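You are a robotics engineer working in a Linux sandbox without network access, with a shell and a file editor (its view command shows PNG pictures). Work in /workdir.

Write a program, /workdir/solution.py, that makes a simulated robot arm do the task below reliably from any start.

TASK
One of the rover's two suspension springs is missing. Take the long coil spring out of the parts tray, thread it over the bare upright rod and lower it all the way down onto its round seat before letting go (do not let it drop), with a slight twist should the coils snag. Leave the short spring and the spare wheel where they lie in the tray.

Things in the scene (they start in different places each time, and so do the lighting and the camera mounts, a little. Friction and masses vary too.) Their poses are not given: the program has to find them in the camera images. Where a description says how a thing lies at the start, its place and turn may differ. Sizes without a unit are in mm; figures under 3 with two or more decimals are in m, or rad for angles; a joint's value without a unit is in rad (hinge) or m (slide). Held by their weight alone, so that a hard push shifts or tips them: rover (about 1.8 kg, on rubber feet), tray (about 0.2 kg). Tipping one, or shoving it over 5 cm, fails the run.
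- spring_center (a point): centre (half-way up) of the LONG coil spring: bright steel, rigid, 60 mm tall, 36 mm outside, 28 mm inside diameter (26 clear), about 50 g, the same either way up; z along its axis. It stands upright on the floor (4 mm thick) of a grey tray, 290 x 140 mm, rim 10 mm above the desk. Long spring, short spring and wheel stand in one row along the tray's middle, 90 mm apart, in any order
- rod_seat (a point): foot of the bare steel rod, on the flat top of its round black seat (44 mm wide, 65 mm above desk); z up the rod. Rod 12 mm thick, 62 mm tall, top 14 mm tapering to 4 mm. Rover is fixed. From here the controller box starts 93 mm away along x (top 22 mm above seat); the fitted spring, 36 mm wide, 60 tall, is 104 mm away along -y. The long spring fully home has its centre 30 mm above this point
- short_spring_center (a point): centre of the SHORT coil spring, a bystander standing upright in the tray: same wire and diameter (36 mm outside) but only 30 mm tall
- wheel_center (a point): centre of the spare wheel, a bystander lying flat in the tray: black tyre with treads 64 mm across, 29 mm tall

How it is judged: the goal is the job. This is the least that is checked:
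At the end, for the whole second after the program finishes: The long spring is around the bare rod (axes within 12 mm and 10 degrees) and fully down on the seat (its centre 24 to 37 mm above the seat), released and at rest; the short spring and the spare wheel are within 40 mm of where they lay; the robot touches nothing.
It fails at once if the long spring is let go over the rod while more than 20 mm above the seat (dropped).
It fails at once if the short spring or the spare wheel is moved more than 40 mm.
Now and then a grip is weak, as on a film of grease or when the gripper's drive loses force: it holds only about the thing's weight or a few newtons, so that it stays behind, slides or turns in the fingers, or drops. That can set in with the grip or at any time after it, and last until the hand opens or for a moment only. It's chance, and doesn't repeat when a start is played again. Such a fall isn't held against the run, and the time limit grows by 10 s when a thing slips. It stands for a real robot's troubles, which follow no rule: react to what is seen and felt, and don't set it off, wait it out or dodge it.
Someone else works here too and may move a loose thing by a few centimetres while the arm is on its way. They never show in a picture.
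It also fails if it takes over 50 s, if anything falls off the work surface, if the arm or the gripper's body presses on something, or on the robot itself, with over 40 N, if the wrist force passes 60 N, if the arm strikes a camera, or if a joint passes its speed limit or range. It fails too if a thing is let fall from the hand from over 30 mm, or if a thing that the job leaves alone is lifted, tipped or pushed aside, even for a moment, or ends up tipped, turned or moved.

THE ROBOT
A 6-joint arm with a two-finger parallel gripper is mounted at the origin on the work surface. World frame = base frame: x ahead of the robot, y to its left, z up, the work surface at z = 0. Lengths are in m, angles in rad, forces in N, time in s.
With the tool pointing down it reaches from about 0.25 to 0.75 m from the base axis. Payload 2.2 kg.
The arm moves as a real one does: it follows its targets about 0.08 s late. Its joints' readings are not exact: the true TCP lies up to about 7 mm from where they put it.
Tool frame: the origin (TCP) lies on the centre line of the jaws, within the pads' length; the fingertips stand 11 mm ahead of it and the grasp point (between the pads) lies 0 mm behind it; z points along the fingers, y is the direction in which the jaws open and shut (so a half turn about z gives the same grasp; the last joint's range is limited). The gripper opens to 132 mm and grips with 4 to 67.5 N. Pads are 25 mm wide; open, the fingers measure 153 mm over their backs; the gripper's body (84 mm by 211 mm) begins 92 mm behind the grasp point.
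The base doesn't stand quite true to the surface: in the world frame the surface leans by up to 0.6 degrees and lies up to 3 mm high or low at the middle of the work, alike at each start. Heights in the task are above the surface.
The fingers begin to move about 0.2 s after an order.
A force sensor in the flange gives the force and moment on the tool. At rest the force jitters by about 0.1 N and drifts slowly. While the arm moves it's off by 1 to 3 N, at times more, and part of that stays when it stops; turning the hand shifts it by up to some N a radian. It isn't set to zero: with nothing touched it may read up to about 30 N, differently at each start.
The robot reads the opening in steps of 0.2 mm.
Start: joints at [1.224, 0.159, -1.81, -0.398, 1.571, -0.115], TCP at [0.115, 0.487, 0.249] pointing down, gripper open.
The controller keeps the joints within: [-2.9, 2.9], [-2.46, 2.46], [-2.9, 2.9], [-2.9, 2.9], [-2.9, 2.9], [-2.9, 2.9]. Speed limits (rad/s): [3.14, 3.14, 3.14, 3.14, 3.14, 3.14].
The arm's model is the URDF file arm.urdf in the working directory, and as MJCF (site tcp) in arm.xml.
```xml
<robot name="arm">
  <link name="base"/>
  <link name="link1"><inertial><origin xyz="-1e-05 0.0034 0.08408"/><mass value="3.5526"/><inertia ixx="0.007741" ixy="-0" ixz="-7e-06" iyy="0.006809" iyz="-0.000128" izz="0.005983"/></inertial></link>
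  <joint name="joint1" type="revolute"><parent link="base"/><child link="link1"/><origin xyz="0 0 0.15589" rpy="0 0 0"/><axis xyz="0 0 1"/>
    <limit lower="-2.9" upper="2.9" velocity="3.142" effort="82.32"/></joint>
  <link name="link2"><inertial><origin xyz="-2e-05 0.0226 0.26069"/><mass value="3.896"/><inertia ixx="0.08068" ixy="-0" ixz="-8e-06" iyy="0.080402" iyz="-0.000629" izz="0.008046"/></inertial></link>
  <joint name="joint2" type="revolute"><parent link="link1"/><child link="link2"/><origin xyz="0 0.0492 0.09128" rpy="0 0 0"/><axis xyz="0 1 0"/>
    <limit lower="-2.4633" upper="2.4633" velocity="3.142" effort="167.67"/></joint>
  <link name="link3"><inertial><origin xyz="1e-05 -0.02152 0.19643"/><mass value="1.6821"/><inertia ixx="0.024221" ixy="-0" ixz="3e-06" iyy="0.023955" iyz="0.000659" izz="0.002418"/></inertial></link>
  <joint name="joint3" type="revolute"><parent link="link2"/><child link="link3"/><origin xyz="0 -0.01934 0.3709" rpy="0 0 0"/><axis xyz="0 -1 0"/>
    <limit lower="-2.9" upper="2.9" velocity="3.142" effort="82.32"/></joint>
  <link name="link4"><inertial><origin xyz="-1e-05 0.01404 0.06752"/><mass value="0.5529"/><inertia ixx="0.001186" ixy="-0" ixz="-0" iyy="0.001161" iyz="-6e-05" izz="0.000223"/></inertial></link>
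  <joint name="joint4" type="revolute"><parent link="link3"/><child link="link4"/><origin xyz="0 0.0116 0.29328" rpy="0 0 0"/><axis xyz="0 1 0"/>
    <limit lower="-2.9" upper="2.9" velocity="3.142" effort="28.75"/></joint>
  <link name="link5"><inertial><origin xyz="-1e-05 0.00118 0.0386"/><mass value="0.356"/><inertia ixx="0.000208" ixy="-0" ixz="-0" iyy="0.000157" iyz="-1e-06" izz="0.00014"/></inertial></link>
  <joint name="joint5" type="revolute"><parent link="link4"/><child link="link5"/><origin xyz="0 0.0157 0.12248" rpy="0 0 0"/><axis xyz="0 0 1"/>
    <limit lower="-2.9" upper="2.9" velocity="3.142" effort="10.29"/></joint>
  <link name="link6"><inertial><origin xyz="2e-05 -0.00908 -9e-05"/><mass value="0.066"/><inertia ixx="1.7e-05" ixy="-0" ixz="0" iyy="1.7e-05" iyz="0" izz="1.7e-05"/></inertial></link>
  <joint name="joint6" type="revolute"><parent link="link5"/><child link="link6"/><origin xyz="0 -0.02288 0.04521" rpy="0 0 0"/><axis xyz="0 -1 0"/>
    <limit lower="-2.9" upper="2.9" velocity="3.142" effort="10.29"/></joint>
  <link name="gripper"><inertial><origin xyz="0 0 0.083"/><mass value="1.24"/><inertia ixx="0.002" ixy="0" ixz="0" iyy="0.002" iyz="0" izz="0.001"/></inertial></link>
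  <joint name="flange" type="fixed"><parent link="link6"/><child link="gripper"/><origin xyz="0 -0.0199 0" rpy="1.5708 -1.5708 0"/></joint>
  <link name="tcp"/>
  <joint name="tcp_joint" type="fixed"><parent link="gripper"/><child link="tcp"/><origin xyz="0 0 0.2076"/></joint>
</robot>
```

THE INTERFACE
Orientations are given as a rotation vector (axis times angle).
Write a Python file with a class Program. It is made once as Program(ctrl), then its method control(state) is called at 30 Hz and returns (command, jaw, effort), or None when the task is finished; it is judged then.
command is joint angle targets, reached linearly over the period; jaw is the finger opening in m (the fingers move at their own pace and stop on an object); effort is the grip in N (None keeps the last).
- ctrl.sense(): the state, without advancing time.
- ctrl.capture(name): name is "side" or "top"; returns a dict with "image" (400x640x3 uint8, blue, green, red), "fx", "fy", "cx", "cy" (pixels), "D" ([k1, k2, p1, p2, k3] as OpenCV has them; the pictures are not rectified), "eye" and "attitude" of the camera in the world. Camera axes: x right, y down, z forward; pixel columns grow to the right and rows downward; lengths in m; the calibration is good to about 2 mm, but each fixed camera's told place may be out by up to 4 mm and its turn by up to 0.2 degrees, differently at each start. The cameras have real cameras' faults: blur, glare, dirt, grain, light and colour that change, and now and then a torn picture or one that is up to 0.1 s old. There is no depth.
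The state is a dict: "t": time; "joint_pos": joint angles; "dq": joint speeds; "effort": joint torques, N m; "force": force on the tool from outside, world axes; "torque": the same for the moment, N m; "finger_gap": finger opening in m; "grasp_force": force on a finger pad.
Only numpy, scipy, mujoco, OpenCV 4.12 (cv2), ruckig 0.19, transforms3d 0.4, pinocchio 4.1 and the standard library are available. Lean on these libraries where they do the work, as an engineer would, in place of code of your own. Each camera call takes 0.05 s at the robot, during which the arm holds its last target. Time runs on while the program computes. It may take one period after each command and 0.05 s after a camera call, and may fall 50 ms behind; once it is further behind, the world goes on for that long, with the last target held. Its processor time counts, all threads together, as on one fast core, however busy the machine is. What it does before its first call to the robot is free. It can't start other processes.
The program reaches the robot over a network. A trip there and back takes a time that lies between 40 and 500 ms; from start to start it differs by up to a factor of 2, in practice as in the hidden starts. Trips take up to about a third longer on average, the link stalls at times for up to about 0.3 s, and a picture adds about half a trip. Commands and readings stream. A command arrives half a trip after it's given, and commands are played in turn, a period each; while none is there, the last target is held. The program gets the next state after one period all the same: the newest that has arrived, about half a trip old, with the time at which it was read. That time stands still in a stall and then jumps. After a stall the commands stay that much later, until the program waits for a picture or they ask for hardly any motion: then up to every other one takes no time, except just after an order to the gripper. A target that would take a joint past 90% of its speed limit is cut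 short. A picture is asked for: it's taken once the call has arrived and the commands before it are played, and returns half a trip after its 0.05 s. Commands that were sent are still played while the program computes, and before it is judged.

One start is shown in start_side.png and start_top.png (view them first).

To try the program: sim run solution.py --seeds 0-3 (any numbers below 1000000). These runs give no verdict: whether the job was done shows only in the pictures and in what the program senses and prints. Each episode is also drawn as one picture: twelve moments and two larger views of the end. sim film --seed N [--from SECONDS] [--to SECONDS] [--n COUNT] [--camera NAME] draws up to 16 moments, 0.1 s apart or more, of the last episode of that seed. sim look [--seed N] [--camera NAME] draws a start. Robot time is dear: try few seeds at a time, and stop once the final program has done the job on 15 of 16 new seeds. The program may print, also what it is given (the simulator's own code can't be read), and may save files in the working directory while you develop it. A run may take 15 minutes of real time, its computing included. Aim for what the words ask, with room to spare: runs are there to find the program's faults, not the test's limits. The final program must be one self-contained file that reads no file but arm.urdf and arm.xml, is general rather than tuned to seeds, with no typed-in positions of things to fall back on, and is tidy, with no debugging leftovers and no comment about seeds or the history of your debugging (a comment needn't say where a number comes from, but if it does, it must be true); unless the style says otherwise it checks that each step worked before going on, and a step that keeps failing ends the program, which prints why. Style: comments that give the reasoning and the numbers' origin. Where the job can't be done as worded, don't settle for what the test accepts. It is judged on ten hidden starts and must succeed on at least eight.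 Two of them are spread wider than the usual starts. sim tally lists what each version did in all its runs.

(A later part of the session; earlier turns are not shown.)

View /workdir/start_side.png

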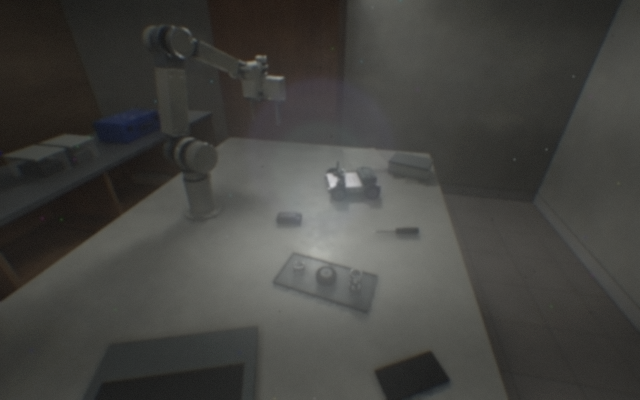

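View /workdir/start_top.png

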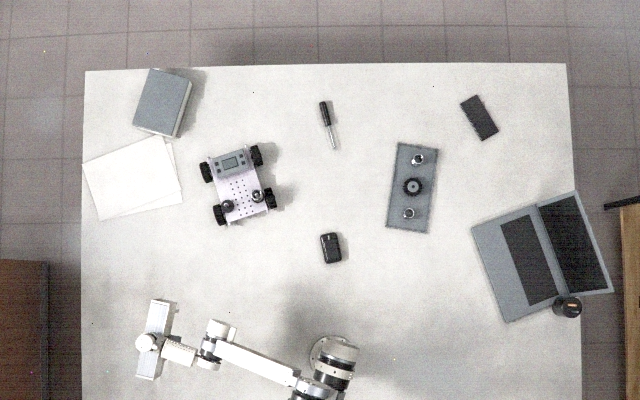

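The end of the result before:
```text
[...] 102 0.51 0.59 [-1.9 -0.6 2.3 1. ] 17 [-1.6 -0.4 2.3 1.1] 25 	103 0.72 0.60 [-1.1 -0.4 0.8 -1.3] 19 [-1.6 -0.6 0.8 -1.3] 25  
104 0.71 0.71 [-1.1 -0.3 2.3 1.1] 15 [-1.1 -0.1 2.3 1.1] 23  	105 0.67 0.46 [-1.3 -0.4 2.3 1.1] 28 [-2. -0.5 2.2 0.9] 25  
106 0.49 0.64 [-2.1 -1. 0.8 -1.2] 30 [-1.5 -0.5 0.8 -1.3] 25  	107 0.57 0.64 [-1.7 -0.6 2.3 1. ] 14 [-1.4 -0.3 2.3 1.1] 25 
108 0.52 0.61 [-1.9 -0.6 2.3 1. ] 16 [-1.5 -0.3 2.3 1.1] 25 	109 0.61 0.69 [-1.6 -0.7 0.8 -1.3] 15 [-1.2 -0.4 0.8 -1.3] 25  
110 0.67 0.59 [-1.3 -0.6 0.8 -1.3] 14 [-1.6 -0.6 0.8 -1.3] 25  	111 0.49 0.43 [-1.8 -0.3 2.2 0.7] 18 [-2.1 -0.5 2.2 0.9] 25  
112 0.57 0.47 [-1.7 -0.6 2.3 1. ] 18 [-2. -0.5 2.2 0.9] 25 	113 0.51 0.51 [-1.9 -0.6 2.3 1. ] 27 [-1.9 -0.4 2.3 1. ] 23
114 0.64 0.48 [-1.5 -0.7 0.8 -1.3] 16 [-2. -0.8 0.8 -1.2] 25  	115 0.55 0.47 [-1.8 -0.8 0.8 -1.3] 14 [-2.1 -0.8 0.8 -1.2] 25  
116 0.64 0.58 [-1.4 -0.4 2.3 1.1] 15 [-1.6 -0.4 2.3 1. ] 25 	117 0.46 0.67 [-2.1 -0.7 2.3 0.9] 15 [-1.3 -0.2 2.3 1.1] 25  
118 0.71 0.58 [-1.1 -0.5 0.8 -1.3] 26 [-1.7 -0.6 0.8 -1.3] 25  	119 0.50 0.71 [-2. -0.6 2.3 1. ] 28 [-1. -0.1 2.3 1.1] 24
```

```bash
cd /workdir && grep -n "dbg" solution.py; wc -l solution.py; cat dev/c3.py; sed -n 1,420p solution.py
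```

```text
324:        self.dbg = stayed, score, near
1198 solution.py
from ld import *
from v4 import surv,PR
R={'standoff':[],'grasp':[],'empty':[],'rover':[]}; far=[];rfar=[]
for f in sorted(glob.glob('dev/data/r_*.pkl')):
    n=os.path.basename(f)[:-4]; log,P=load(n); surv(P)
    for i,p in enumerate(P[2:7]):
        if p.name!='top' or abs(p.R[2,0])<.3 or (i>1 and p.gap>0.04): continue
        _,off=S.find_hand(p,p.tcp,p.R,p.gap,p.prior,0.024); p.hide([h+off for h in A.hulls(p.st['joint_pos'],p.gap<0.04)])
        PR.spring.pose=PR.spring.found; PR.spring.update(p,(PR.wheel,PR.short)); st,sc,near=PR.spring.dbg
        k=['standoff','grasp'][i] if i<2 else 'empty' if p.tcp[2]>0.09 else None
        if k: R[k].append(round(float(st),2))
        if k and not near: far.append(round(float(sc),2))
        R['rover'].append(round(float(PR.rover.update(p)),2))
for k in R: print(k,len(R[k]),sorted(R[k])[:8],sorted(R[k])[-5:])
print('false far',sorted(far)[-8:])
"""Take the long spring out of the tray and thread it over the rover's bare rod.

The top camera's stated pose may be some 12 mm out at the desk and the arm's
readings 7 mm, while the spring clears the rod by only 7 mm all round. So the
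hand grips at 45 degrees: its body then leaves fingers and spring in the top
camera's view, the hand is measured in the same picture as its target, and
both errors cancel. The wrist force finds the seat.

Positions are as the top camera sees them ("seen") unless they are called
"arm" positions, which are the arm's own: seen = arm + offset.
"""
import itertools
from collections import namedtuple
from functools import cached_property

import cv2
import mujoco
import numpy as np
import ruckig
from scipy.optimize import minimize
from scipy.spatial.transform import Rotation

cv2.setNumThreads(1)  # all threads count against the processor time

MM = 1e-3
PERIOD = 1 / 30
UP = np.array([0.0, 0.0, 1.0])

# Sizes from the task description.
TRAY_FLOOR = 4 * MM
SEAT_TOP = 65 * MM
ROD_LENGTH = 62 * MM
LONG, SHORT = 60 * MM, 30 * MM
SPRING_RADIUS = 18 * MM
WIRE = 4 * MM
SLOT_PITCH = 90 * MM

COIL_PITCH = 9.4 * MM  # measured on top pictures of the spring lying down

# At 45 degrees the body stays out of the top view of the spring, and a spring that
# lies on its side can be stood up by swinging the hand to the opposite tilt.
TILT = np.radians(45)
OPENING = 62 * MM               # 13 mm free beside the spring, 15 mm short of the wheel
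GRIP = 12.0                     # N: ample for 0.5 N, yet the spring slides before a jam gets harsh
HELD_GAP = (28 * MM, 39 * MM)   # the jaws read 34 to 35 mm on the coils
GRASP_HEIGHT = 39 * MM          # above the spring's foot: over its centre, so that it hangs plumb
GRASP_DEPTH = 3 * MM            # its axis lies this far behind the TCP, to cross the pads' full width
FINGERTIPS = 17 * MM            # their lowest corner below the TCP: (11 + 25 / 2) sin 45
STANDOFF = 65 * MM              # back and up from the grasp: above the spring, and not hiding it
DOUBT = 14 * MM                 # allowed for in heights: the desk's lean and the arm's error
LEAST_ROOM = 2 * MM             # between the hand's outline and anything it must miss
CREEP = 0.008                   # m/s: with 0.3 s of delay, a contact peaks below about 20 N
TOUCH = 3.0                     # N: the sensor is off by up to 3 N while the arm moves
BUMP = 9.0                      # N: the same with room for the inertia of quicker moves
# TCP height at which the spring's foot passes 35 mm over the rods, which leaves room for a slip.
CARRY = SEAT_TOP + ROD_LENGTH + 35 * MM + GRASP_HEIGHT


class Failure(Exception):
    """A step cannot be done; the program ends and says why."""


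class Retry(Exception):
    """The spring is not in the hand as it should be; find it and pick it anew."""


def heading(angle):
    return np.array([np.cos(angle), np.sin(angle), 0.0])


def axes(angle):
    return np.array([heading(angle), heading(angle + np.pi / 2)])


def with_z(point, z):
    return np.array([point[0], point[1], z])


def flat_distance(a, b):
    return np.hypot(a[0] - b[0], a[1] - b[1])


# ---------------------------------------------------------------- pictures

def blur(img, sigma):
    return cv2.GaussianBlur(img, (0, 0), sigma)


def band_pass(img, pixel=1.0):
    """Keep detail of one to a few camera pixels; drop grain, shading and glare."""
    return blur(img, 0.6 * pixel) - blur(img, 3.0 * pixel)


def grid(half, step):
    return np.meshgrid(*(step * np.arange(-round(h / step), round(h / step) + 1) for h in half))


def peak(score, step):
    """Best value of a score map and where it lies from the map's centre."""
    _, best, _, at = cv2.minMaxLoc(score)
    return best, (np.array(at) - (np.array(score.shape[::-1]) - 1) / 2) * step


def match(img, template):
    return cv2.matchTemplate(img, template, cv2.TM_CCOEFF_NORMED)


class Picture:
    """The median of a few frames, which outvotes a torn or stale one."""

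    def __init__(self, frames):
        images = np.array([f["image"] for f in frames], np.float32)
        level = images.mean(axis=(1, 2, 3), keepdims=True)
        self.bgr = np.median(images * (level.mean() / level), axis=0)
        self.grey = self.bgr.mean(axis=2)
        f = frames[0]
        self.eye = np.array(f["eye"])
        self.rotation = Rotation.from_rotvec(f["attitude"]).as_matrix()
        self.focal = np.array([f["fx"], f["fy"]])
        self.centre = np.array([f["cx"], f["cy"]])
        self.lens = f["D"]
        self.clear = np.ones_like(self.grey)

    def hide(self, hulls):
        """Mark what these convex bodies cover, with two pixels to spare."""
        for points in hulls:
            cv2.fillConvexPoly(self.clear, cv2.convexHull(np.round(self.project(points)).astype(np.int32)), 0)
        self.clear = cv2.erode(self.clear, np.ones((5, 5)))

    @cached_property
    def unhidden(self):
        """Two channels: the detail where the arm is not in the way, and that mask."""
        return cv2.merge([self.detail * self.clear, self.clear])

    @cached_property
    def detail(self):
        """Band-passed grey at unit local contrast; plain areas stay near zero."""
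        h = band_pass(self.grey)
        return h / np.sqrt(blur(h * h, 6) + (0.03 * blur(self.grey, 8)) ** 2 + 1)

    def project(self, points):
        """OpenCV's lens model, without the Jacobians that make projectPoints slow."""
        c = (points - self.eye) @ self.rotation
        x, y = c[..., 0] / c[..., 2], c[..., 1] / c[..., 2]
        k1, k2, p1, p2, k3 = self.lens
        r2 = x * x + y * y
        radial = 1 + r2 * (k1 + r2 * (k2 + r2 * k3))
        u = x * radial + 2 * p1 * x * y + p2 * (r2 + 2 * x * x)
        v = y * radial + 2 * p2 * x * y + p1 * (r2 + 2 * y * y)
        return np.stack([u, v], axis=-1) * self.focal + self.centre

    def at_height(self, points, z):
        """Where the lines of sight through the points reach height z."""
        ray = points - self.eye
        return self.eye + ray * (z - self.eye[2]) / ray[..., 2:]

    def lean(self, point):
        """How far a thing here seems to move sideways per unit of extra height."""
        return (self.at_height(point + UP * MM, point[2]) - point) / MM

    def patch(self, img, centre, plane, half, step):
        """The image resampled on a metric grid in a plane."""
        u, v = grid(half, step)
        pixels = self.project(centre + u[..., None] * plane[0] + v[..., None] * plane[1])
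        return cv2.remap(img, pixels.astype(np.float32), None, cv2.INTER_CUBIC,
                         borderMode=cv2.BORDER_REPLICATE)


class Sweep:
    """A level patch, read at points that are all shifted by up to `reach` together."""

    def __init__(self, pic, img, centre, plane, radius, reach, step):
        self.pic, self.centre, self.plane, self.step = pic, centre, plane, step
        self.img = pic.patch(img, centre, plane, (radius + reach,) * 2, step)
        self.size = (2 * round(reach / step) + 1,) * 2

    def at(self, point):
        uv = self.plane @ (self.pic.at_height(point, self.centre[2]) - self.centre)
        return cv2.getRectSubPix(self.img, self.size, tuple(uv / self.step + len(self.img) // 2))

    def best(self, score):
        fine = 4
        score = cv2.resize(score.astype(np.float32), None, fx=fine, fy=fine, interpolation=cv2.INTER_CUBIC)
        value, shift = peak(score, self.step / fine)
        return value, shift @ self.plane


# ------------------------------------------------------ rover, tray, wheel

# A model is a stack of flat shapes seen from above, in mm:
# (x, y, z of the top, half length or radius, half width or None for a disc, grey).
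# What the task does not state was measured on averaged top pictures.
Model = namedtuple("Model", "z half ground shapes")
Pose = namedtuple("Pose", "centre yaw")

BARE_SEAT = (-59, 52)
ROVER = Model(60 * MM, (132 * MM, 116 * MM), 1.0, [
    *[(x, y, 50, 34, 14, 0.1) for x in (-75, 73) for y in (-87, 87)],               # wheels
    (0, 0, 60, 109, 70, 0.9),                                                       # deck
    *[(x, y, 60, 2.8, None, 0.0) for x in range(-99, 10, 18) for y in (-20, 0, 20)],  # its holes
    (71, 0, 87, 37, 58, 0.55), (73, 0, 87, 17, 26, 0.25), (73, 0, 87, 14, 23, 0.5),  # controller
    *[(x, y, 87, 5, 5, 0.25) for x in (61, 86) for y in (-42, 42)],                 # its buttons
    (*BARE_SEAT, 65, 22, None, 0.2),
    (-59, -52, 65, 22, None, 0.2), (-59, -52, 127, 17, None, 0.5)])                 # fitted spring
TRAY = Model(8 * MM, (164 * MM, 88 * MM), 1.0, [(0, 0, 10, 145, 70, 0.35), (0, 0, 8, 141, 66, 0.55)])
WHEEL = Model(30 * MM, (40 * MM, 40 * MM), 0.5,
              [(0, 0, 25, 32, None, 0.1), (0, 0, 33, 17, None, 0.7), (0, 0, 33, 4, None, 0.2)])
STANDING, LYING = (24 * MM, 24 * MM), (34 * MM, 22 * MM)  # half sizes of a spring's picture
DESK = (0.5, 0.8)  # half size of the area searched
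COARSE, FINE = 4 * MM, 2 * MM
SEEN = 0.5        # least correlation at which a thing counts as seen again
MOVED = 50 * MM   # how far to search for a thing moved by "a few centimetres"
PIXEL = 3.3 * MM  # of the top camera, at the desk


def outside(u, v, a, b):
    """Signed distance to a disc (b is None) or a box."""
    return np.hypot(u, v) - a * MM if b is None else np.maximum(abs(u) - a * MM, abs(v) - b * MM)


def paint(model, step, lean=(0.0, 0.0)):
    """The model as Picture.detail would show it, with each shape's parallax."""
    u, v = grid(model.half, step)
    img = np.full(u.shape, model.ground)
    for x, y, z, a, b, grey in model.shapes:
        rise = z * MM - model.z
        edge = outside(u - x * MM - lean[0] * rise, v - y * MM - lean[1] * rise, a, b)
        img += (grey - img) * np.clip(0.5 - edge / step, 0, 1)
    return band_pass(img.astype(np.float32), PIXEL / step)


def turned(template, span):
    """The template at every fourth degree up to span."""
    middle = (np.array(template.shape[::-1]) - 1) / 2
    n = int(np.hypot(*template.shape)) // 2
    copies = []
    for degrees in range(0, span, 4):
        warp = cv2.getRotationMatrix2D(tuple(middle), -degrees, 1)
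        warp[:, 2] += n - middle
        copies.append((np.radians(degrees), cv2.warpAffine(template, warp, (2 * n + 1,) * 2)))
    return copies


def refine(pic, template, pose, turning=True):
    """The pose nearby that correlates best with the template, where the arm hides nothing."""
    half = np.array(template.shape[::-1]) // 2 * FINE

    def shifted(p):
        return Pose(pose.centre + with_z(p, 0), pose.yaw + (p[2] if turning else 0))

    def misfit(p):
        centre, yaw = shifted(p)
        img, clear = cv2.split(pic.patch(pic.unhidden, centre, axes(yaw), half, FINE))
        return -np.sum(img * template) / np.sqrt(np.sum(img * img) * np.sum(clear * template ** 2) + 1e-6)

    steps = np.diag([FINE, FINE, 0.03] if turning else [FINE, FINE])
    start = np.zeros(len(steps))
    fit = minimize(misfit, start, method="Nelder-Mead",
                   options={"initial_simplex": np.vstack([start, steps]), "xatol": 3e-4, "fatol": 1e-3})
    return -fit.fun, shifted(fit.x)


def desk_view(pic, img, z, step):
    """The desk ahead of the robot, a little beyond its reach, and that view's centre."""
    centre = np.array([0.5, 0.0, z])
    return pic.patch(img, centre, axes(0), DESK, step), centre


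def locate(pic, model, templates):
    """Score and pose of the model anywhere on the desk."""
    img, centre = desk_view(pic, pic.detail, model.z, COARSE)
    hits = [(*peak(cv2.matchTemplate(img, t, cv2.TM_CCORR), COARSE), yaw) for yaw, t in templates]
    _, shift, yaw = max(hits, key=lambda hit: hit[0])
    centre = centre + with_z(shift, 0)
    return refine(pic, paint(model, FINE, axes(yaw) @ pic.lean(centre)), Pose(centre, yaw))


class Tracked:
    """A thing that someone may move, followed by how it looked when it was found.

    That holds up far better under the hand's shadow than the drawn models do.
    """

    def __init__(self, pic, pose, half, large=False):
        self.found = self.pose = pose
        self.half = half
        self.turns = np.radians(range(-12, 13, 4) if large else [0])
        # A spring-sized picture can match a mere edge fairly well; a large one cannot.
        self.convincing = 0.5 if large else 0.8
        self.template = pic.patch(pic.detail, pose.centre, axes(pose.yaw), half, FINE)

    @property
    def centre(self):
        return self.pose.centre

    def correlate(self, pic, yaw):
        """Correlation for every shift within MOVED, over the part that the arm leaves visible."""
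        window = np.add(self.half, MOVED)
        img, clear = cv2.split(pic.patch(pic.unhidden, self.centre, axes(yaw), window, FINE))
        product, power, expected = (cv2.matchTemplate(a, b, cv2.TM_CCORR) for a, b in (
            (img, self.template), (img * img, np.ones_like(self.template)), (clear, self.template ** 2)))
        least = 0.3 * np.sum(self.template ** 2)  # a sliver left visible must not match by chance
        return product / np.sqrt(np.maximum(power, 1) * np.maximum(expected, least))

    def update(self, pic, others=()):
        """Follow it into a new picture; return the correlation where it is now held to be.

        `others` are look-alikes whose places it cannot take.
        """
        u, v = grid((MOVED, MOVED), FINE)
        stayed, hits = 0.0, []
        for yaw in self.pose.yaw + self.turns:
            scores = self.correlate(pic, yaw)
            stayed = max(stayed, scores[np.hypot(u, v) < 5 * MM].max())
            for other in others:
                x, y = axes(yaw) @ (other.centre - self.centre)
                scores[np.hypot(u - x, v - y) < 1.6 * SPRING_RADIUS] = 0
            score, shift = peak(scores, FINE)
            hits.append((score, Pose(self.centre + shift @ axes(yaw), yaw)))
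        _, pose = max(hits, key=lambda hit: hit[0])
        score, pose = refine(pic, self.template, pose, len(self.turns) > 1)
        # A fair match a few millimetres off is the work of a shadow, not a move.
        near = flat_distance(pose.centre, self.centre) < 6 * MM
        self.dbg = stayed, score, near
        if score > (0.9 if near else max(self.convincing, stayed + 0.15)):
            self.pose = pose
            return score
        return stayed


def find_wheel(pic, near, reach):
    near, step = with_z(near, WHEEL.z), MM / 2
    img = pic.patch(pic.detail, near, axes(0), np.add(WHEEL.half, reach), step)
    score, shift = peak(match(img, paint(WHEEL, step, pic.lean(near))), step)
    return score, near + with_z(shift, 0)


def height_of(model, pose, points):
    """Height of the model's upper surface at these places; zero beside it."""
    u, v = axes(pose.yaw) @ (points - pose.centre).T
    return np.max([z * MM * (outside(u - x * MM, v - y * MM, a, b) < 3 * MM)
                   for x, y, z, a, b, _ in model.shapes], axis=0)


def top_points(model, pose):
    """Points on the model's upper surface, as obstacles for the hand."""
    u, v = grid(model.half, 6 * MM)
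    points = pose.centre + np.c_[u.ravel(), v.ravel()] @ axes(pose.yaw)
    points[:, 2] = height_of(model, pose, points)
    return points[points[:, 2] > 0]


# ----------------------------------------------------------------- springs

def find_ring(pic, near, reach):
    """Score and centre of an upright spring's top coil: a thin ring, brighter than either side.

    Each of the 36 spokes saturates, so that a glint cannot pull the centre aside.
    """
    sweep = Sweep(pic, pic.grey, near, axes(0), SPRING_RADIUS + WIRE, reach, MM)
    scale = 0.2 * np.median(sweep.img) + 1
    score = 0
    for angle in np.linspace(0, 2 * np.pi, 36, endpoint=False):
        inner, wire, outer = (sweep.at(near + (SPRING_RADIUS + k * WIRE) * heading(angle))
                              for k in (-1.5, -0.5, 0.5))
        score += (np.tanh((wire - inner) / scale) + np.tanh((wire - outer) / scale)) / 72
    value, shift = sweep.best(score)
    return value, near + shift


def find_new(pic, first, things):
    """Places of the three strongest spring-sized patches of detail that the first picture lacks."""
    z = 30 * MM
    now, centre = desk_view(pic, pic.detail * pic.clear, z, FINE)
    changes = [now, now - desk_view(first, first.detail, z, FINE)[0]]
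    for thing in things:  # a thing that was moved takes its detail along
        turn = thing.found.yaw - thing.pose.yaw
        was = thing.found.centre + axes(0) @ (centre - thing.centre) @ axes(turn)
        changes.append(now - first.patch(first.detail, with_z(was, z), axes(turn), DESK, FINE))
    novelty = blur(np.sqrt(np.min([blur(c * c, 1.5) for c in changes], axis=0)), 16 * MM / FINE)
    u, v = grid(DESK, FINE)
    novelty[np.hypot(centre[0] + u, centre[1] + v) > 0.85] = 0  # out of reach
    places = []
    for _ in range(3):
        _, (x, y) = peak(novelty, FINE)
        novelty[np.hypot(u - x, v - y) < LONG] = 0
        places.append(centre + (x, y, 0))
    return places


def fine_detail(pic):
    """Contrast at the scale of the wire, too fine for a shadow to have much of it."""
    return (blur(pic.grey, 0.4) - blur(pic.grey, 1.2)) / (blur(pic.grey, 6) + 10)


def fit_lying(pic, near):
    """Score and pose of a lying spring: a 60 x 36 mm patch of stripes across its axis."""
    half, reach = (40 * MM, 26 * MM), 24 * MM
    u, v = grid(half, MM)
    body = ((abs(u) < LONG / 2) & (abs(v) < SPRING_RADIUS)).astype(np.float32)
    detail, hits = fine_detail(pic), []
    for yaw in np.radians(np.arange(0, 180, 5)):
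        img = pic.patch(detail, near, axes(yaw), np.add(half, reach), MM)
        img = np.tanh(img / (2 * img.std()))
        # Stripes keep their phase along the spring, but not across it, where they curve.
        phase = 2 * np.pi * MM / COIL_PITCH * np.arange(img.shape[1], dtype=np.float32)
        stripes = np.hypot(*(cv2.blur(img * wave(phase), (54, 11)) for wave in (np.cos, np.sin)))
        stripes = cv2.blur(stripes, (1, 25))[len(u) // 2:-(len(u) // 2), len(u.T) // 2:-(len(u.T) // 2)]
        outline = match(blur(abs(img), 2), body)
        score, shift = peak(outline * stripes, MM)
        hits.append((score, Pose(near + shift @ axes(yaw), yaw)))
    return max(hits, key=lambda hit: hit[0])


def fit_standing(pic, near):
    """Score and middle of a standing spring on any background: a tube seen nearly end on."""
    half, reach = (28 * MM, 28 * MM), 24 * MM
    u, v = grid(half, MM)
    lean = pic.lean(near)
    tube = np.max([abs(np.hypot(u - lean[0] * z, v - lean[1] * z) - 16 * MM) < 3 * MM
```

```bash
cd /workdir && sed -i 's/if k and not near: far.append(round(float(sc),2))/if k and not near:\n            far.append(round(float(sc),2))\n            if sc>0.7: print(n,i,k,st,sc,PR.spring.pose.centre-PR.spring.found.centre,p.tcp,p.gap)/' dev/c3.py && PYTHONPATH=dev python dev/c3.py; sed -n 420,820p solution.py
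```

```bash
cd /workdir && sed -n 820,1200p solution.py
```

```text
    tube = np.max([abs(np.hypot(u - lean[0] * z, v - lean[1] * z) - 16 * MM) < 3 * MM
                   for z in np.linspace(-LONG / 2, LONG / 2, 7)], axis=0)
    img = pic.patch(fine_detail(pic), near, axes(0), np.add(half, reach), MM)
    busy = blur(abs(np.tanh(img / (2 * img.std()))), 2)
    score, shift = peak(match(busy, blur(tube.astype(np.float32), 2)), MM)
    return score, near + with_z(shift, 0)


def parallax_vote(top, tray, wheel, rings):
    """Log odds that the first of two springs is the long one, from the top view.

    The three parts stand in one row at a known pitch, and a taller one's top
    seems 3 to 6 mm further from the camera. Centres are good to about 1.2 mm.
    """
    def misfit(lengths):
        feet = [wheel] + [top.at_height(r, TRAY_FLOOR + h) for r, h in zip(rings, lengths)]
        along, across = axes(tray.yaw) @ (np.array(feet) - tray.centre).T
        along -= SLOT_PITCH * np.round(along / SLOT_PITCH)
        return 3 * (along.var() + across.var()) / (2 * (1.2 * MM) ** 2)

    return misfit((SHORT, LONG)) - misfit((LONG, SHORT))


def register_side(side, tray, wheel):
    """Shift the side camera's principal point until it agrees with the top one on the tray."""
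    half, fine, reach = np.array([80, 56]), 4, 10  # pixels; both cameras' errors make up to about 8
    middle = np.round(side.project(tray.centre))
    img = np.ones(2 * fine * half[::-1], np.float32)
    box = np.array([(1, 1), (1, -1), (-1, -1), (-1, 1)])
    disc = np.array([heading(a) for a in np.linspace(0, 2 * np.pi, 16)])
    for centre, outline, heights, grey in (
            (tray.centre, box * (145, 70) @ axes(tray.yaw), (0, 10), 0.3),
            (tray.centre, box * (141, 66) @ axes(tray.yaw), (9,), 0.55),
            (wheel, 30 * disc, (6, 30), 0.2), (wheel, 16 * disc, (33,), 0.6)):
        points = np.vstack([with_z(centre, z * MM) + outline * MM for z in heights])
        pixels = np.round((side.project(points) - middle + half + 0.5) * fine - 0.5)
        cv2.fillConvexPoly(img, cv2.convexHull(pixels.astype(np.int32)), grey)
    template = band_pass(blur(cv2.resize(img, 2 * half, interpolation=cv2.INTER_AREA), 1))
    window = cv2.getRectSubPix(side.detail, 2 * (half + reach), tuple(middle - 0.5))
    side.centre = side.centre + peak(match(window, template), 1)[1]


def upper_half_contrast(side, tray, place):
    """How much the side view shows where only a long spring would reach."""
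    centre = with_z(place, 50 * MM)
    ray = centre - side.eye
    level = np.hypot(*ray[:2])
    slope = -ray[2] / level
    # Rows run along the tray, so that the background, rim included, is alike within each.
    along = heading(tray.yaw)
    along /= along @ np.cross(ray, UP) / level
    half, step = (36 * MM, 60 * MM), 2 * MM
    u, v = grid(half, step)
    img = side.patch(blur(side.grey, 0.8), centre, (along, UP), half, step)
    behind = side.at_height(centre + u[..., None] * along + v[..., None] * UP, TRAY.z)
    past_end = abs((behind - tray.centre) @ heading(tray.yaw)) - 145 * MM
    far_wall = np.sqrt(np.clip(SPRING_RADIUS ** 2 - u * u, 0, None))
    height = centre[2] + v + (u * (along @ ray) / level - far_wall) * slope - TRAY_FLOOR
    upper = (abs(u) < SPRING_RADIUS) & (height > SHORT + 8 * MM) & (height < LONG)
    excess = [0.0]
    for zone in (past_end < -14 * MM, past_end > 12 * MM):  # either side of the tray's blurred end
        flank = zone & (abs(u) > 23 * MM)
        low = np.where(flank, img, np.inf).min(axis=1, keepdims=True)
        high = np.where(flank, img, -np.inf).max(axis=1, keepdims=True)
        excess.extend((img - np.clip(img, low, high))[upper & zone & (flank.sum(axis=1) > 2)[:, None]])
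    return np.sqrt(np.mean(np.square(excess))) + 0.005 * img.mean()


def side_vote(side, tray, wheel, rings):
    """Rough log odds that the first of two springs is the long one, from the side view."""
    ray = with_z(tray.centre - side.eye, 0)
    if abs(heading(tray.yaw) @ ray) > 0.9 * np.linalg.norm(ray):
        return 0.0  # seen nearly along the row, the parts hide one another
    register_side(side, tray, wheel)
    first, second = (upper_half_contrast(side, tray, ring) for ring in rings)
    return 2 * np.log(first / second)


# -------------------------------------------------------------------- hand

def hand_edges(inner, facing, bracket):
    """Straight edges of the hand as pairs of (height, y, z): mm in the tool frame, with
    the height along whichever of +x and -x faces up. Measured on averaged top pictures.

    `inner` is half the jaw gap and `facing` the side of y that the camera sees.
    """
    edges = [((26, y, z), (26, y + 25, z)) for z in (-110, -209) for y in (-100, -75, 50, 75)]  # body
    edges += [((26, -105 * facing, z), (26, -105 * facing, z + 40)) for z in (-200, -160)]
    for side in (-1, 1):
        outline = 0 if side == facing else 12.5  # the finger's flank shows on one side only
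        for z0, z1 in ((9, -20), (-20, -50), (-50, -80)):
            edges.append(tuple((outline, side * (inner + 8 - 0.04 * z), z) for z in (z0, z1)))
        edges += [((12.5, side * (inner + 1), 11), (12.5, side * (inner + 7), 11)),      # fingertip
                  ((12.5, side * (inner + 16), -85), (12.5, side * (inner + 36), -85))]  # carriage
    if bracket:
        edges += [((29, -12, -147), (29, 8, -147)), ((55, -12, -106), (55, 9, -106)),
                  ((29, -14.5, -145), (29, -14.5, -130)), ((32, -15, -126), (50, -15, -109)),
                  *[((32, y, -190), (34, y, -150)) for y in (13, 17.5)]]                 # its cable
    return edges


def find_hand(pic, tcp, rotation, gap, near, reach):
    """Score and the offset (seen - arm) of the hand, searched within reach of `near`.

    Edges count whichever side is brighter, as the hand passes over both desk and black parts.
    """
    centre = tcp + near
    plane = np.array([pointing(rotation), rotation[:, 1]])
    top = np.sign(rotation[2, 0])
    facing = np.sign(rotation[:, 1] @ (pic.eye - centre))
    inner = gap / MM / 2
    edges = hand_edges(inner, facing, bracket=top < 0)

    def place(height, y, z):
        return centre + rotation @ (top * height, y, z) * MM

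    grey = Sweep(pic, pic.grey, centre, plane, 190 * MM, reach, MM)
    scale = 0.03 * np.median(grey.img) + 1
    score = 0
    for ends in edges:
        a, b = (pic.at_height(place(*end), centre[2]) for end in ends)
        across = np.cross(b - a, UP) / np.linalg.norm(b - a) * 2 * MM
        contrast = np.mean([grey.at(p + across) - grey.at(p - across) for p in np.linspace(a, b, 8)], axis=0)
        score += np.log1p(abs(contrast) / scale) / len(edges)

    # The pads are the only thin orange things about.
    blue, _, red = cv2.split(pic.bgr)
    orange = Sweep(pic, band_pass((red - blue) / (red + blue + 10)), centre, plane, 80 * MM, reach, MM)
    pads = np.mean([orange.at(place(12.5 if side == facing else 4, side * (inner + 1), z))
                    for side in (-1, 1) for z in range(-45, 9, 4)], axis=0)
    score += 0.7 * pads / max(pads.max(), 0.02)
    value, shift = grey.best(blur(score, 1.2))  # blurred: a groove doubles the body's front edge
    return value, near + shift


def attitude(azimuth, flipped):
    """Fingers pointing down and towards azimuth; the body's bracket is on top unless flipped."""
    z = heading(azimuth) * np.sin(TILT) - UP * np.cos(TILT)
    y = heading(azimuth + np.pi / 2) * (-1 if flipped else 1)
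    return np.c_[np.cross(y, z), y, z]


def pointing(rotation):
    """The level direction in which the fingers point."""
    return with_z(rotation[:, 2], 0) / np.sin(TILT)


class Arm:
    # Centres and half sizes in mm, tool frame, with the jaws at OPENING: two fingers,
    # their carriages, the body and its bracket (from the task and from top pictures).
    BOXES = np.array([[(0, 37, -40), (13, 6, 51)], [(0, -37, -40), (13, 6, 51)],
                      [(0, 0, -101), (15, 70, 9)], [(0, 0, -159), (26, 106, 49)],
                      [(-42, 0, -126), (16, 16, 22)]]) * MM
    WRIST_RADIUS, BASE_RADIUS = 50 * MM, 70 * MM  # generous, by the pictures

    def __init__(self):
        self.model = mujoco.MjModel.from_xml_path("arm.xml")
        self.data = mujoco.MjData(self.model)

    def forward(self, q):
        self.data.qpos[:] = q
        mujoco.mj_kinematics(self.model, self.data)
        return self.data.site_xpos[0].copy(), self.data.site_xmat[0].reshape(3, 3).copy()

    def inverse(self, tcp, rotation, q):
        """Damped Newton steps from q; None if the pose is out of reach or of the joints' range."""
        q, jacobian = q.copy(), np.zeros((6, 6))
        for _ in range(40):
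            p, r = self.forward(q)
            error = np.r_[tcp - p, Rotation.from_matrix(rotation @ r.T).as_rotvec()]
            if abs(error).max() < 1e-5:
                q[5] = (q[5] + np.pi) % (2 * np.pi) - np.pi
                return q if np.all(abs(q) < self.model.jnt_range[:, 1] - 0.03) else None
            mujoco.mj_comPos(self.model, self.data)
            mujoco.mj_jacSite(self.model, self.data, jacobian[:3], jacobian[3:], 0)
            step = np.linalg.solve(jacobian.T @ jacobian + 1e-5 * np.eye(6), jacobian.T @ error)
            q += step * min(1, 0.4 / abs(step).max())
        return None

    def posture(self, tcp, rotation):
        """The solution with elbow up and wrist as at the start."""
        bearing = np.arctan2(tcp[1], tcp[0])
        roll = np.arctan2(rotation[1, 1], rotation[0, 1]) + np.pi / 2 - bearing
        return self.inverse(tcp, rotation, np.array([bearing, 0.4, -1.6, -0.43, np.pi / 2, -roll]))

    def hulls(self, q, holding):
        """Convex bodies that together cover hand, spring and arm."""
        tcp, rotation = self.forward(q)
        corners = np.array(list(itertools.product((-1, 1), repeat=3)))
        boxes = [tcp + (centre + half * corners) @ rotation.T for centre, half in self.BOXES]
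        if holding:
            boxes.append(tcp + (np.array([0, 0, -30]) + np.array([25, 32, 60]) * corners) * MM @ rotation.T)
        joints = [p + self.WRIST_RADIUS * corners for p in self.data.xpos[2:]]
        return boxes + [np.vstack(pair) for pair in zip(joints, joints[1:])]

    def hides_fingers(self, q, camera):
        """Whether arm or wrist covers the fingers, or the spot ahead of them, in this camera's view."""
        tcp, rotation = self.forward(q)
        links = np.linspace(self.data.xpos[2:5], self.data.xpos[3:6], 12).reshape(-1, 3)
        strip = tcp + np.outer(np.linspace(-40 * MM, STANDOFF, 6), pointing(rotation))
        apart = np.linalg.norm(camera.at_height(links, tcp[2])[:, None] - strip, axis=2)
        return apart.min() < self.WRIST_RADIUS + SPRING_RADIUS

    def clearance(self, q, obstacles):
        """Least distance of hand and wrist from the points, and of the wrist from desk and base."""
        tcp, rotation = self.forward(q)
        local = (obstacles - tcp) @ rotation
        beyond = np.maximum(abs(local[:, None] - self.BOXES[:, 0]) - self.BOXES[:, 1], 0)
        joints = self.data.xpos[4:7]
        wrist = min(np.linalg.norm(obstacles[:, None] - joints, axis=2).min(), joints[:, 2].min(),
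                    np.hypot(joints[:, 0], joints[:, 1]).min() - self.BASE_RADIUS)
        return min(np.linalg.norm(beyond, axis=2).min(), wrist - self.WRIST_RADIUS)


def profile(distance, speed, acceleration):
    """Fractions of the way, one per period, for a jerk-limited move from rest to rest."""
    request, trajectory = ruckig.InputParameter(1), ruckig.Trajectory(1)
    distance = max(distance, 1e-6)
    request.target_position = [distance]
    request.max_velocity, request.max_acceleration = [speed], [acceleration]
    request.max_jerk = [6 * acceleration]
    ruckig.Ruckig(1).calculate(request, trajectory)
    times = np.linspace(0, trajectory.duration, int(trajectory.duration / PERIOD) + 2)
    return [trajectory.at_time(t)[0][0] / distance for t in times[1:]]


# --------------------------------------------------------------------- job

class Program:
    """The job is one generator; each `yield` lets a control period pass."""

    def __init__(self, ctrl):
        self.ctrl = ctrl
        self.arm = Arm()
        self.rover_templates = turned(paint(ROVER, COARSE), 360)
        self.tray_templates = turned(paint(TRAY, COARSE), 180)
        self.state = None
        self.q = self.home = None   # joint target, and its value at the start
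        self.jaw = OPENING
        self.offset = np.zeros(3)
        self.first = None           # the first top picture
        self.rover = self.tray = self.wheel = self.short = self.spring = None
        self.slot = None            # the long spring's own place, in the tray's axes
        self.lying = False          # the spring is on its side; else it is tracked by its top coil
        self.held = None            # the spring's foot in the tool frame, while it is held
        self.flipped = False        # whether the held spring is upright with the bracket underneath
        self.steps = self.job()

    def control(self, state):
        self.state = state
        if self.q is None:
            self.q = self.home = np.array(state["joint_pos"])
        try:
            next(self.steps)
        except StopIteration:
            return None
        return self.q, self.jaw, GRIP

    def say(self, text):
        print(f"{self.state['t']:5.1f} s  {text}")

    # -- motion

    def wait(self, seconds):
        for _ in range(round(seconds / PERIOD)):
            yield

    def wait_until(self, done, seconds):
        for _ in range(round(seconds / PERIOD)):
            if done():
                return True
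            yield
        return False

    def arrived(self):
        # Joint friction leaves up to about 0.003 rad between target and reading.
        return abs(self.state["joint_pos"] - self.q).max() < 0.004 and abs(self.state["dq"]).max() < 0.015

    def settle(self):
        yield from self.wait(0.1)
        yield from self.wait_until(self.arrived, 0.8)

    def resting_force(self):
        yield from self.settle()
        readings = []
        for _ in range(4):
            readings.append(self.state["force"])
            yield
        return np.mean(readings, axis=0)

    def target(self):
        return self.arm.forward(self.q)

    def measured(self):
        return self.arm.forward(self.state["joint_pos"])[0]

    def aim(self, tcp, rotation):
        q = self.arm.inverse(tcp, rotation, self.q)
        if q is None:
            raise Failure(f"cannot reach {tcp.round(3)}")
        self.q = q

    def swing(self, goal, speed):
        """Move in joint space, lifting the shoulder on the way so that the TCP does not sag."""
        start = self.q
        ways = np.linspace(0, 1, 21)
        x, y, z = np.array([self.arm.forward(start + s * (goal - start))[0] for s in ways]).T
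        sag = (min(z[0], z[-1]) - z) / np.hypot(x, y)
        lift = max(0, np.max(sag[1:-1] / (ways * (1 - ways))[1:-1]))
        for s in profile(abs(goal - start).max() + lift, speed, 1.8 * speed):
            self.q = start + s * (goal - start)
            self.q[1] -= lift * s * (1 - s)
            yield

    def line(self, tcp, speed=0.15, stop=lambda: False, twist=0.0):
        """Move straight to an arm position, twisting about the vertical; False if `stop` cut it short."""
        start, rotation = self.target()
        for s in profile(max(np.linalg.norm(tcp - start), 0.2 * abs(twist)), speed, 0.5):
            if stop():
                return False
            self.aim(start + s * (tcp - start), Rotation.from_rotvec(s * twist * UP).as_matrix() @ rotation)
            yield
        return True

    def feel(self, tcp, speed, rest, limit):
        """Move until the force is `limit` away from rest; return its peak, or None if it never was.

        The readings trail the commands by about 0.3 s, so the arm is then taken back to
        where the force was read, and 1.2 mm more, which its joints' friction swallows.
        """
        pushes = []

        def stop():
            pushes.append(self.state["force"] - rest)
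            return np.linalg.norm(pushes[-1]) > limit or self.lost()

        direction = tcp - self.target()[0]
        if (yield from self.line(tcp, speed, stop)):
            yield from self.wait_until(lambda: stop() or self.arrived(), 1.0)
        self.check_hold()
        if not stop():
            return None
        direction /= np.linalg.norm(direction) + 1e-9
        here = self.target()[0]
        overrun = (here - self.measured()) @ direction
        for _ in itertools.chain(self.line(here - (overrun + 1.2 * MM) * direction), self.wait(0.2)):
            pushes.append(self.state["force"] - rest)
            yield
        return max(pushes, key=np.linalg.norm)

    def travel(self, tcp, rotation, speed):
        """Straight up to the carrying height, then across to above an arm position."""
        here = self.target()[0]
        if here[2] < CARRY:
            yield from self.line(with_z(here, CARRY), 0.15, self.lost)
        self.check_hold()
        goal = self.arm.posture(with_z(tcp, CARRY), rotation)
        if goal is None:
            raise Failure(f"cannot reach {tcp.round(3)}")
        yield from self.swing(goal, speed)
        self.check_hold()

    def open_hand(self):
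        self.jaw = OPENING
        if not (yield from self.wait_until(lambda: self.state["finger_gap"] > OPENING - 4 * MM, 2.0)):
            raise Failure("the hand does not open")

    def gap_fits(self):
        return HELD_GAP[0] < self.state["finger_gap"] < HELD_GAP[1]

    def lost(self):
        return self.held is not None and not self.gap_fits()

    def check_hold(self):
        if self.lost():
            raise Retry("the spring slipped out of the fingers")

    def room(self, tcp, rotation, obstacles, watched):
        """Least clearance at a seen TCP and on the way in to it.

        Negative if it is out of reach, or is to be watched and the arm would hide it.
        """
        back = tcp - STANDOFF * pointing(rotation)
        poses = [self.arm.posture(p, rotation) for p in (tcp, back + STANDOFF * UP, with_z(back, CARRY))]
        if any(q is None for q in poses):
            return -1.0
        if watched and any(self.arm.hides_fingers(q, self.first) for q in poses[:2]):
            return -1.0
        return min(self.arm.clearance(q, obstacles) for q in poses)

    def choose_attitude(self, options, ground, watched):
        """Of the (seen TCP, attitude, cost), the cheapest once lack of room is priced in.

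        Room counts up to 15 mm, which covers the errors in height and place.
        """
        obstacles = self.obstacles(ground)
        best, least = None, np.inf
        for tcp, rotation, cost in sorted(options, key=lambda option: option[2]):
            if cost < least and (room := self.room(tcp, rotation, obstacles, watched)) > LEAST_ROOM:
                cost += max(0, 15 * MM - room) / (5 * MM)
                if cost < least:
Traceback (most recent call last):
  File "/workdir/dev/c3.py", line 1, in <module>
    from ld import *
  File "/workdir/dev/ld.py", line 2, in <module>
    import numpy as np, cv2, solution as S
ModuleNotFoundError: No module named 'cv2'
```

```text
                if cost < least:
                    best, least = rotation, cost
        if best is None:
            raise Failure(f"no way for the hand to get at {options[0][0].round(3)}")
        return best

    def upright_attitude(self, foot, flipped):
        """About square to the arm's plane, where the wrist alone gives the tilt.

        The hand leans away from the top camera at the rod, where the view matters
        most, and to the same side elsewhere, which saves turning it on the way.
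        """
        side = np.sign(self.rover.found.centre[1] - self.first.eye[1])
        square = np.arctan2(foot[1], foot[0]) - side * np.pi / 2
        options = [(foot + GRASP_HEIGHT * UP, attitude(square + turn, flipped), abs(turn))
                   for turn in np.radians(np.arange(-180, 180, 15))]
        return self.choose_attitude(options, foot[2], watched=True)

    # -- looking

    def picture(self, camera):
        return Picture([self.ctrl.capture(camera) for _ in range(3)])

    def look(self):
        """A top picture with the arm at rest; measures the offset and marks what the arm hides."""
        for _ in range(2):
            yield from self.settle()
            pic = self.picture("top")
            self.state = self.ctrl.sense()
            self.check_hold()
            tcp, rotation = self.arm.forward(self.state["joint_pos"])
            # The first search covers both errors; later ones only how the arm's varies.
            reach = 16 * MM if self.offset.any() else 26 * MM
            score, offset = find_hand(pic, tcp, rotation, self.state["finger_gap"], self.offset, reach)
            if score > 1.2:  # the hand in plain view scores about 2 to 3
                self.offset = offset
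                hulls = self.arm.hulls(self.state["joint_pos"], self.held is not None)
                pic.hide([hull + offset for hull in hulls])
                return pic
        raise Failure("cannot make out the hand in the top picture")

    def seat(self):
        pose = self.rover.pose
        return with_z(pose.centre + np.array(BARE_SEAT) * MM @ axes(pose.yaw), SEAT_TOP)

    def place_in_tray(self):
        return with_z(self.tray.centre + self.slot @ axes(self.tray.pose.yaw), TRAY_FLOOR)

    def obstacles(self, ground):
        """Points on what the hand must miss, above the height of the ground it works on."""
        disc = np.array([r * heading(a) for r in (0.5, 1) for a in np.linspace(0, 2 * np.pi, 24)])
        points = np.vstack([top_points(ROVER, self.rover.pose),
                            self.seat() + ROD_LENGTH * UP + 6 * MM * disc,
                            with_z(self.wheel.centre, 33 * MM) + 32 * MM * disc,
                            self.short.centre + SPRING_RADIUS * disc])
        return points[points[:, 2] > ground + 2 * MM]

    def ground(self, point):
        """Height of what a spring at this place rests on."""
        in_tray = height_of(TRAY, self.tray.pose, point) > 0
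        return max(height_of(ROVER, self.rover.pose, point), in_tray * TRAY_FLOOR)

    def follow(self, pic):
        """Update everything that someone may have moved; return how well the spring matched."""
        self.rover.update(pic)
        before = self.tray.pose
        self.tray.update(pic)
        for part in (self.wheel, self.short, self.spring):
            if height_of(TRAY, before, part.centre):
                in_tray = axes(before.yaw) @ (part.centre - before.centre)
                moved = self.tray.centre + in_tray @ axes(self.tray.pose.yaw)
                part.pose = Pose(with_z(moved, part.centre[2]), part.pose.yaw)
        self.wheel.update(pic)
        score = self.spring.update(pic, (self.wheel, self.short))
        self.short.update(pic, (self.wheel, self.spring))
        return score

    def survey(self):
        """Find the rover, the tray and the three parts, and which spring is the long one."""
        for _ in range(3):
            self.first = top = self.picture("top")
            side = self.picture("side")
            rover_score, rover = locate(top, ROVER, self.rover_templates)
            tray_score, tray = locate(top, TRAY, self.tray_templates)
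            slots = [tray.centre + k * SLOT_PITCH * heading(tray.yaw) for k in (-1, 0, 1)]
            wheel_score, wheel = max((find_wheel(top, s, 12 * MM) for s in slots), key=lambda w: w[0])
            rings = [find_ring(top, with_z(slot, 50 * MM), 15 * MM)[1]
                     for slot in slots if flat_distance(slot, wheel) > SLOT_PITCH / 2]
            if min(rover_score, tray_score, wheel_score) < 0.35:  # they usually correlate at 0.5 to 0.9
                why = "cannot make out the rover, the tray and the wheel"
                continue
            # Neither view may decide alone beyond doubt; the top one is the more dependable.
            odds = (np.clip(parallax_vote(top, tray, wheel, rings), -8, 8)
                    + np.clip(side_vote(side, tray, wheel, rings), -5, 5))
            if abs(odds) < 1:
                why = "cannot tell the long spring from the short one"
                continue
            long, short = rings if odds > 0 else rings[::-1]
            self.rover = Tracked(top, rover, ROVER.half, large=True)
            self.tray = Tracked(top, tray, TRAY.half, large=True)
            self.wheel = Tracked(top, Pose(wheel, 0.0), WHEEL.half)
            self.short = Tracked(top, Pose(top.at_height(short, TRAY_FLOOR + SHORT), 0.0), STANDING)
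            self.spring = Tracked(top, Pose(top.at_height(long, TRAY_FLOOR + LONG), 0.0), STANDING)
            self.slot = axes(tray.yaw) @ (self.spring.centre - tray.centre)
            return
        raise Failure(why)

    # -- the steps

    def grip(self):
        """Close on the spring; return whether the pads reach their force."""
        self.jaw = 0.0
        yield from self.wait_until(lambda: self.state["finger_gap"] < HELD_GAP[1], 1.5)
        yield from self.wait(0.15)
        firm = yield from self.wait_until(lambda: self.state["grasp_force"] > 0.7 * GRIP, 0.5)
        if not self.gap_fits():
            raise Retry("the fingers did not close on the spring")
        return firm

    def grip_firmly(self):
        for _ in range(3):
            if (yield from self.grip()):
                return
            self.say("the pads report a weak grip; gripping again")
            yield from self.open_hand()
        raise Failure("the gripper does not reach its force")

    def foot(self, rotation):
        """Centre of the spring's end that will go down on the seat, for a hand with this attitude."""
        return self.spring.centre + (LONG / 2 * pointing(rotation) if self.lying else -LONG * UP)

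    def grasp_point(self, rotation):
        if self.lying:
            return self.foot(rotation) - GRASP_HEIGHT * pointing(rotation)
        return self.foot(rotation) + GRASP_HEIGHT * UP + GRASP_DEPTH * pointing(rotation)

    def grasp_attitude(self):
        if not self.lying:
            return self.upright_attitude(self.spring.centre - LONG * UP, False)
        # Along its axis: swinging the hand over to the opposite tilt then stands it up.
        # Taken flipped, it ends with the bracket on top, which leaves more room at the rover.
        rotations = [(attitude(self.spring.pose.yaw + turn, flipped), 0.0 if flipped else 0.5)
                     for turn in (0, np.pi) for flipped in (True, False)]
        return self.choose_attitude([(self.grasp_point(r), r, cost) for r, cost in rotations],
                                    self.ground(self.spring.centre), watched=False)

    def reach_around(self, rotation):
        """Bring the open fingers either side of the spring; False if the plan no longer fits."""
        def grasp():
            return self.grasp_point(rotation) - self.offset

        standoff = STANDOFF * (UP - pointing(rotation))
        yield from self.travel(grasp() + standoff, rotation, 1.5)
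        yield from self.line(grasp() + standoff, 0.25)
        # A lying spring can dictate an attitude that hides the hand. The last offset will do
        # then: the jaws centre it sideways, and an error lengthways only changes its height.
        if not self.arm.hides_fingers(self.q, self.first) and self.follow((yield from self.look())) < SEEN:
            raise Retry("the spring is not where it was")
        obstacles = self.obstacles(self.ground(self.spring.centre))
        if self.room(self.grasp_point(rotation), rotation, obstacles, not self.lying) <= LEAST_ROOM:
            return False
        rest = self.state["force"]
        yield from self.line(grasp() + standoff)
        if self.lying:
            # Its middle is no higher than the TCP is above the fingertips: feel for the ground.
            if (yield from self.feel(grasp() + 18 * MM * UP, 0.06, rest, BUMP)) is not None:
                return False
            rest = yield from self.resting_force()
            yield from self.feel(grasp() - DOUBT * UP, CREEP, rest, TOUCH)
            yield from self.line(self.target()[0] + 2 * MM * UP)
            return True
        # Look once more before closing: the spring may have been moved on the way in.
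        bumped = (yield from self.feel(grasp(), 0.08, rest, BUMP)) is not None
        expected, offset = self.spring.centre, self.offset
        self.follow((yield from self.look()))
        if bumped or flat_distance(expected, self.spring.centre) > 8 * MM:
            return False
        self.offset = (self.offset + offset) / 2  # two measurements at nearly one place
        yield from self.line(grasp())
        return True

    def pick(self):
        for _ in range(3):
            rotation = self.grasp_attitude()
            if (yield from self.reach_around(rotation)):
                break
        else:
            raise Failure("cannot get the fingers around the spring")
        yield from self.grip_firmly()
        # The jaws centre the spring between them; along the pads it stays where it was.
        foot = self.foot(rotation) - self.measured() - self.offset
        if self.lying:
            foot[2] = -2.5 * MM  # the fingertips' rise from the ground, surer than the arm's height
        self.held = rotation.T @ foot * (1, 0, 1)
        self.flipped = (rotation[2, 0] > 0) != self.lying

    def home_position(self):
        """The arm position at which the held spring would stand on the seat."""
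        return self.seat() - self.target()[1] @ self.held - self.offset

    def look_at_rod(self):
        """The picture, and how far the held spring's axis is from the rod's."""
        pic = yield from self.look()
        if self.rover.update(pic) < SEEN:
            raise Failure("cannot make out the rover under the hand")
        miss = flat_distance(self.measured(), self.home_position())
        return pic, miss

    def align(self):
        """Bring the spring's foot 15 mm over the rod's tip, and see it on the axis from there."""
        for _ in range(4):
            _, miss = yield from self.look_at_rod()
            here, hover = self.target()[0], self.home_position() + (ROD_LENGTH + 15 * MM) * UP
            rest = self.state["force"]
            yield from self.line(with_z(hover, here[2]))
            if here[2] > hover[2] + 2 * MM:
                yield from self.feel(hover, 0.04, rest, 2 * TOUCH)
            elif miss < 4 * MM:
                return
        raise Failure("cannot get the spring in line with the rod")

    def descend(self, home, rest):
        """Go down to the next contact; return its force, or None if there is none."""
        here, push = self.target()[0], None
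        if here[2] > home[2] + DOUBT + MM:
            push = yield from self.feel(with_z(here, home[2] + DOUBT), 0.025, rest, TOUCH)
        if push is None:
            # Should a weak grip let the spring ride up, the fingertips find the seat instead.
            lowest = home[2] - (GRASP_HEIGHT - FINGERTIPS) - DOUBT
            push = yield from self.feel(with_z(here, lowest), CREEP, rest, TOUCH)
        return push

    def lower(self):
        """Thread the spring down until it stands on the seat; False if it will not go."""
        home, aimed_at = self.home_position(), self.seat()
        free = rest = yield from self.resting_force()
        snags, previous, doubted = 0, np.inf, False
        for _ in range(8):
            push = yield from self.descend(home, rest)
            if push is None:
                return False
            height = self.target()[0][2] - home[2]
            sideways = with_z(push, 0)
            # On the seat the overrun builds 7 N or more. A faint push may be the
            # sensor's drift, and counts only if it comes again after a new zero.
            doubted = not doubted and np.linalg.norm(push) < 5 and np.linalg.norm(sideways) < 2
            if not doubted:
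                # A spring that has slid down in the fingers meets the seat early, and a twist
                # gains nothing there. One caught on the rod's taper is 48 mm up or more.
                slid = height < 48 * MM - DOUBT and previous - height < 2 * MM
                stands = (height < DOUBT or slid) and push[2] > np.linalg.norm(sideways)
                if stands or snags == 0:
                    pic, miss = yield from self.look_at_rod()
                    if flat_distance(aimed_at, self.seat()) > 4 * MM:
                        return False
                    # Anywhere but at the planned spot, it has to be seen around the rod.
                    if stands and ((height < DOUBT and miss < 5 * MM) or self.on_rod(pic)):
                        yield from self.bed_down(free)
                        return True
                self.say(f"snagged {height / MM:.0f} mm above the seat; giving way with a twist")
                twist = np.radians(20 * (-1) ** snags if snags else 10)  # 10 degrees either way
                give = 3.5 * MM * sideways / np.linalg.norm(push)
                yield from self.line(self.target()[0] + 2 * MM * UP + give, 0.1, twist=twist)
                snags, previous = snags + 1, height
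            rest = yield from self.resting_force()
        return False

    def bed_down(self, free):
        """If the spring slid in the fingers on contact, backing off has lifted it: put it down again."""
        yield from self.line(self.target()[0] - 8 * MM * UP, CREEP,
                             lambda: (self.state["force"] - free)[2] > 2)

    def let_go(self):
        self.held = None
        yield from self.open_hand()
        tcp, rotation = self.target()
        yield from self.line(tcp + 70 * MM * UP - 50 * MM * pointing(rotation))

    def on_rod(self, pic):
        """Whether a spring's top coil is seen around the rod: within its 7 mm of play, and 2 more.

        In trial pictures a seated spring scored over 0.43, the bare seat or a tipped spring under 0.35.
        """
        score, ring = find_ring(pic, self.seat() + LONG * UP, 12 * MM)
        return score > 0.38 and flat_distance(ring, self.seat()) < 9 * MM

    def put_back(self):
        """Stand the spring in its place in the tray, where it rights itself for a new grip."""
        foot = self.place_in_tray()
        rotation = self.upright_attitude(foot, self.flipped)
        tcp = foot - rotation @ self.held - self.offset
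        yield from self.travel(tcp, rotation, 1.2)
        yield from self.line(tcp + 50 * MM * UP)
        rest = yield from self.resting_force()
        if (yield from self.feel(tcp - 2 * DOUBT * UP, 0.015, rest, TOUCH)) is None:
            raise Failure("cannot feel the tray under the spring")
        yield from self.let_go()

    def fit(self):
        """Carry the spring to the rod, seat it, let go and see that it is there."""
        for _ in range(3):
            rotation = self.upright_attitude(self.seat(), self.flipped)
            yield from self.travel(self.seat() - rotation @ self.held - self.offset, rotation, 0.9)
            yield from self.align()
            aimed_at = self.seat()
            if (yield from self.lower()):
                yield from self.let_go()
                pic = yield from self.look()
                self.rover.update(pic)
                if not self.on_rod(pic):
                    raise Retry("the spring is not to be seen on the rod")
                return
            if flat_distance(aimed_at, self.seat()) < 4 * MM:
                yield from self.put_back()
                raise Retry("the spring would not go down, so it has shifted in the fingers")
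            self.say("the rover was moved; aiming again")
        raise Failure("the spring does not go down the rod")

    def search(self):
        """Find the spring again, with the arm out of the picture; False if it is on the rod."""
        self.held = None
        yield from self.open_hand()
        here = self.target()[0]
        yield from self.line(with_z(here, max(here[2], CARRY)), 0.25)
        yield from self.swing(self.home, 1.6)
        yield from self.settle()
        for _ in range(3):  # it may still be rolling
            pic = self.picture("top")
            pic.hide(self.arm.hulls(self.q, False))
            before = self.spring.centre
            unchanged = self.follow(pic) > 0.8
            if self.on_rod(pic):
                return False
            if self.recognise(pic, before) or unchanged:
                self.say(f"found it {'lying' if self.lying else 'standing'} at {self.spring.centre.round(3)}")
                return True
        raise Failure("cannot find the spring again")

    def recognise(self, pic, before):
        """Look for the spring where it was picked and wherever something new is seen."""
        fitted = self.seat() - 104 * MM * axes(self.rover.pose.yaw)[1]
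        round_things = fitted, self.seat(), self.short.centre, self.wheel.centre
        places = [before, *find_new(pic, self.first, (self.rover, self.tray, self.wheel, self.short))]
        if flat_distance(before, self.place_in_tray()) > 10 * MM:
            places.append(self.place_in_tray() + LONG / 2 * UP)  # standing there, it is nothing new
        hits = []
        for place in places:
            # Each score is divided by a bound that, in trial pictures, only a spring passed.
            stripes, pose = fit_lying(pic, place)
            tube, middle = fit_standing(pic, place)
            bright, ring = find_ring(pic, pic.at_height(middle, self.ground(middle) + LONG), 12 * MM)
            if bright < 0.55:
                ring = pic.at_height(middle, self.ground(middle) + LONG / 2) + LONG / 2 * UP
            centre = pic.at_height(pose.centre, self.ground(pose.centre) + SPRING_RADIUS)
            hits.append((stripes / 0.085, True, Pose(centre, pose.yaw)))
            if all(flat_distance(ring, p) > 30 * MM for p in round_things):
                hits.append((max(tube / 0.62, bright / 0.55), False, Pose(ring, 0.0)))
        evidence, lying, pose = max(hits, key=lambda hit: hit[0])
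        if evidence > 1:
            self.lying, self.spring = lying, Tracked(pic, pose, LYING if lying else STANDING)
        return evidence > 1

    def job(self):
        try:
            self.survey()
            for _ in range(4):
                try:
                    yield from self.pick()
                    yield from self.fit()
                    break
                except Retry as why:
                    self.say(why)
                    if not (yield from self.search()):
                        break
            else:
                raise Failure("the spring got away four times")
            self.say("the long spring is on its seat")
        except Failure as why:
            self.say(f"stopped: {why}")
```

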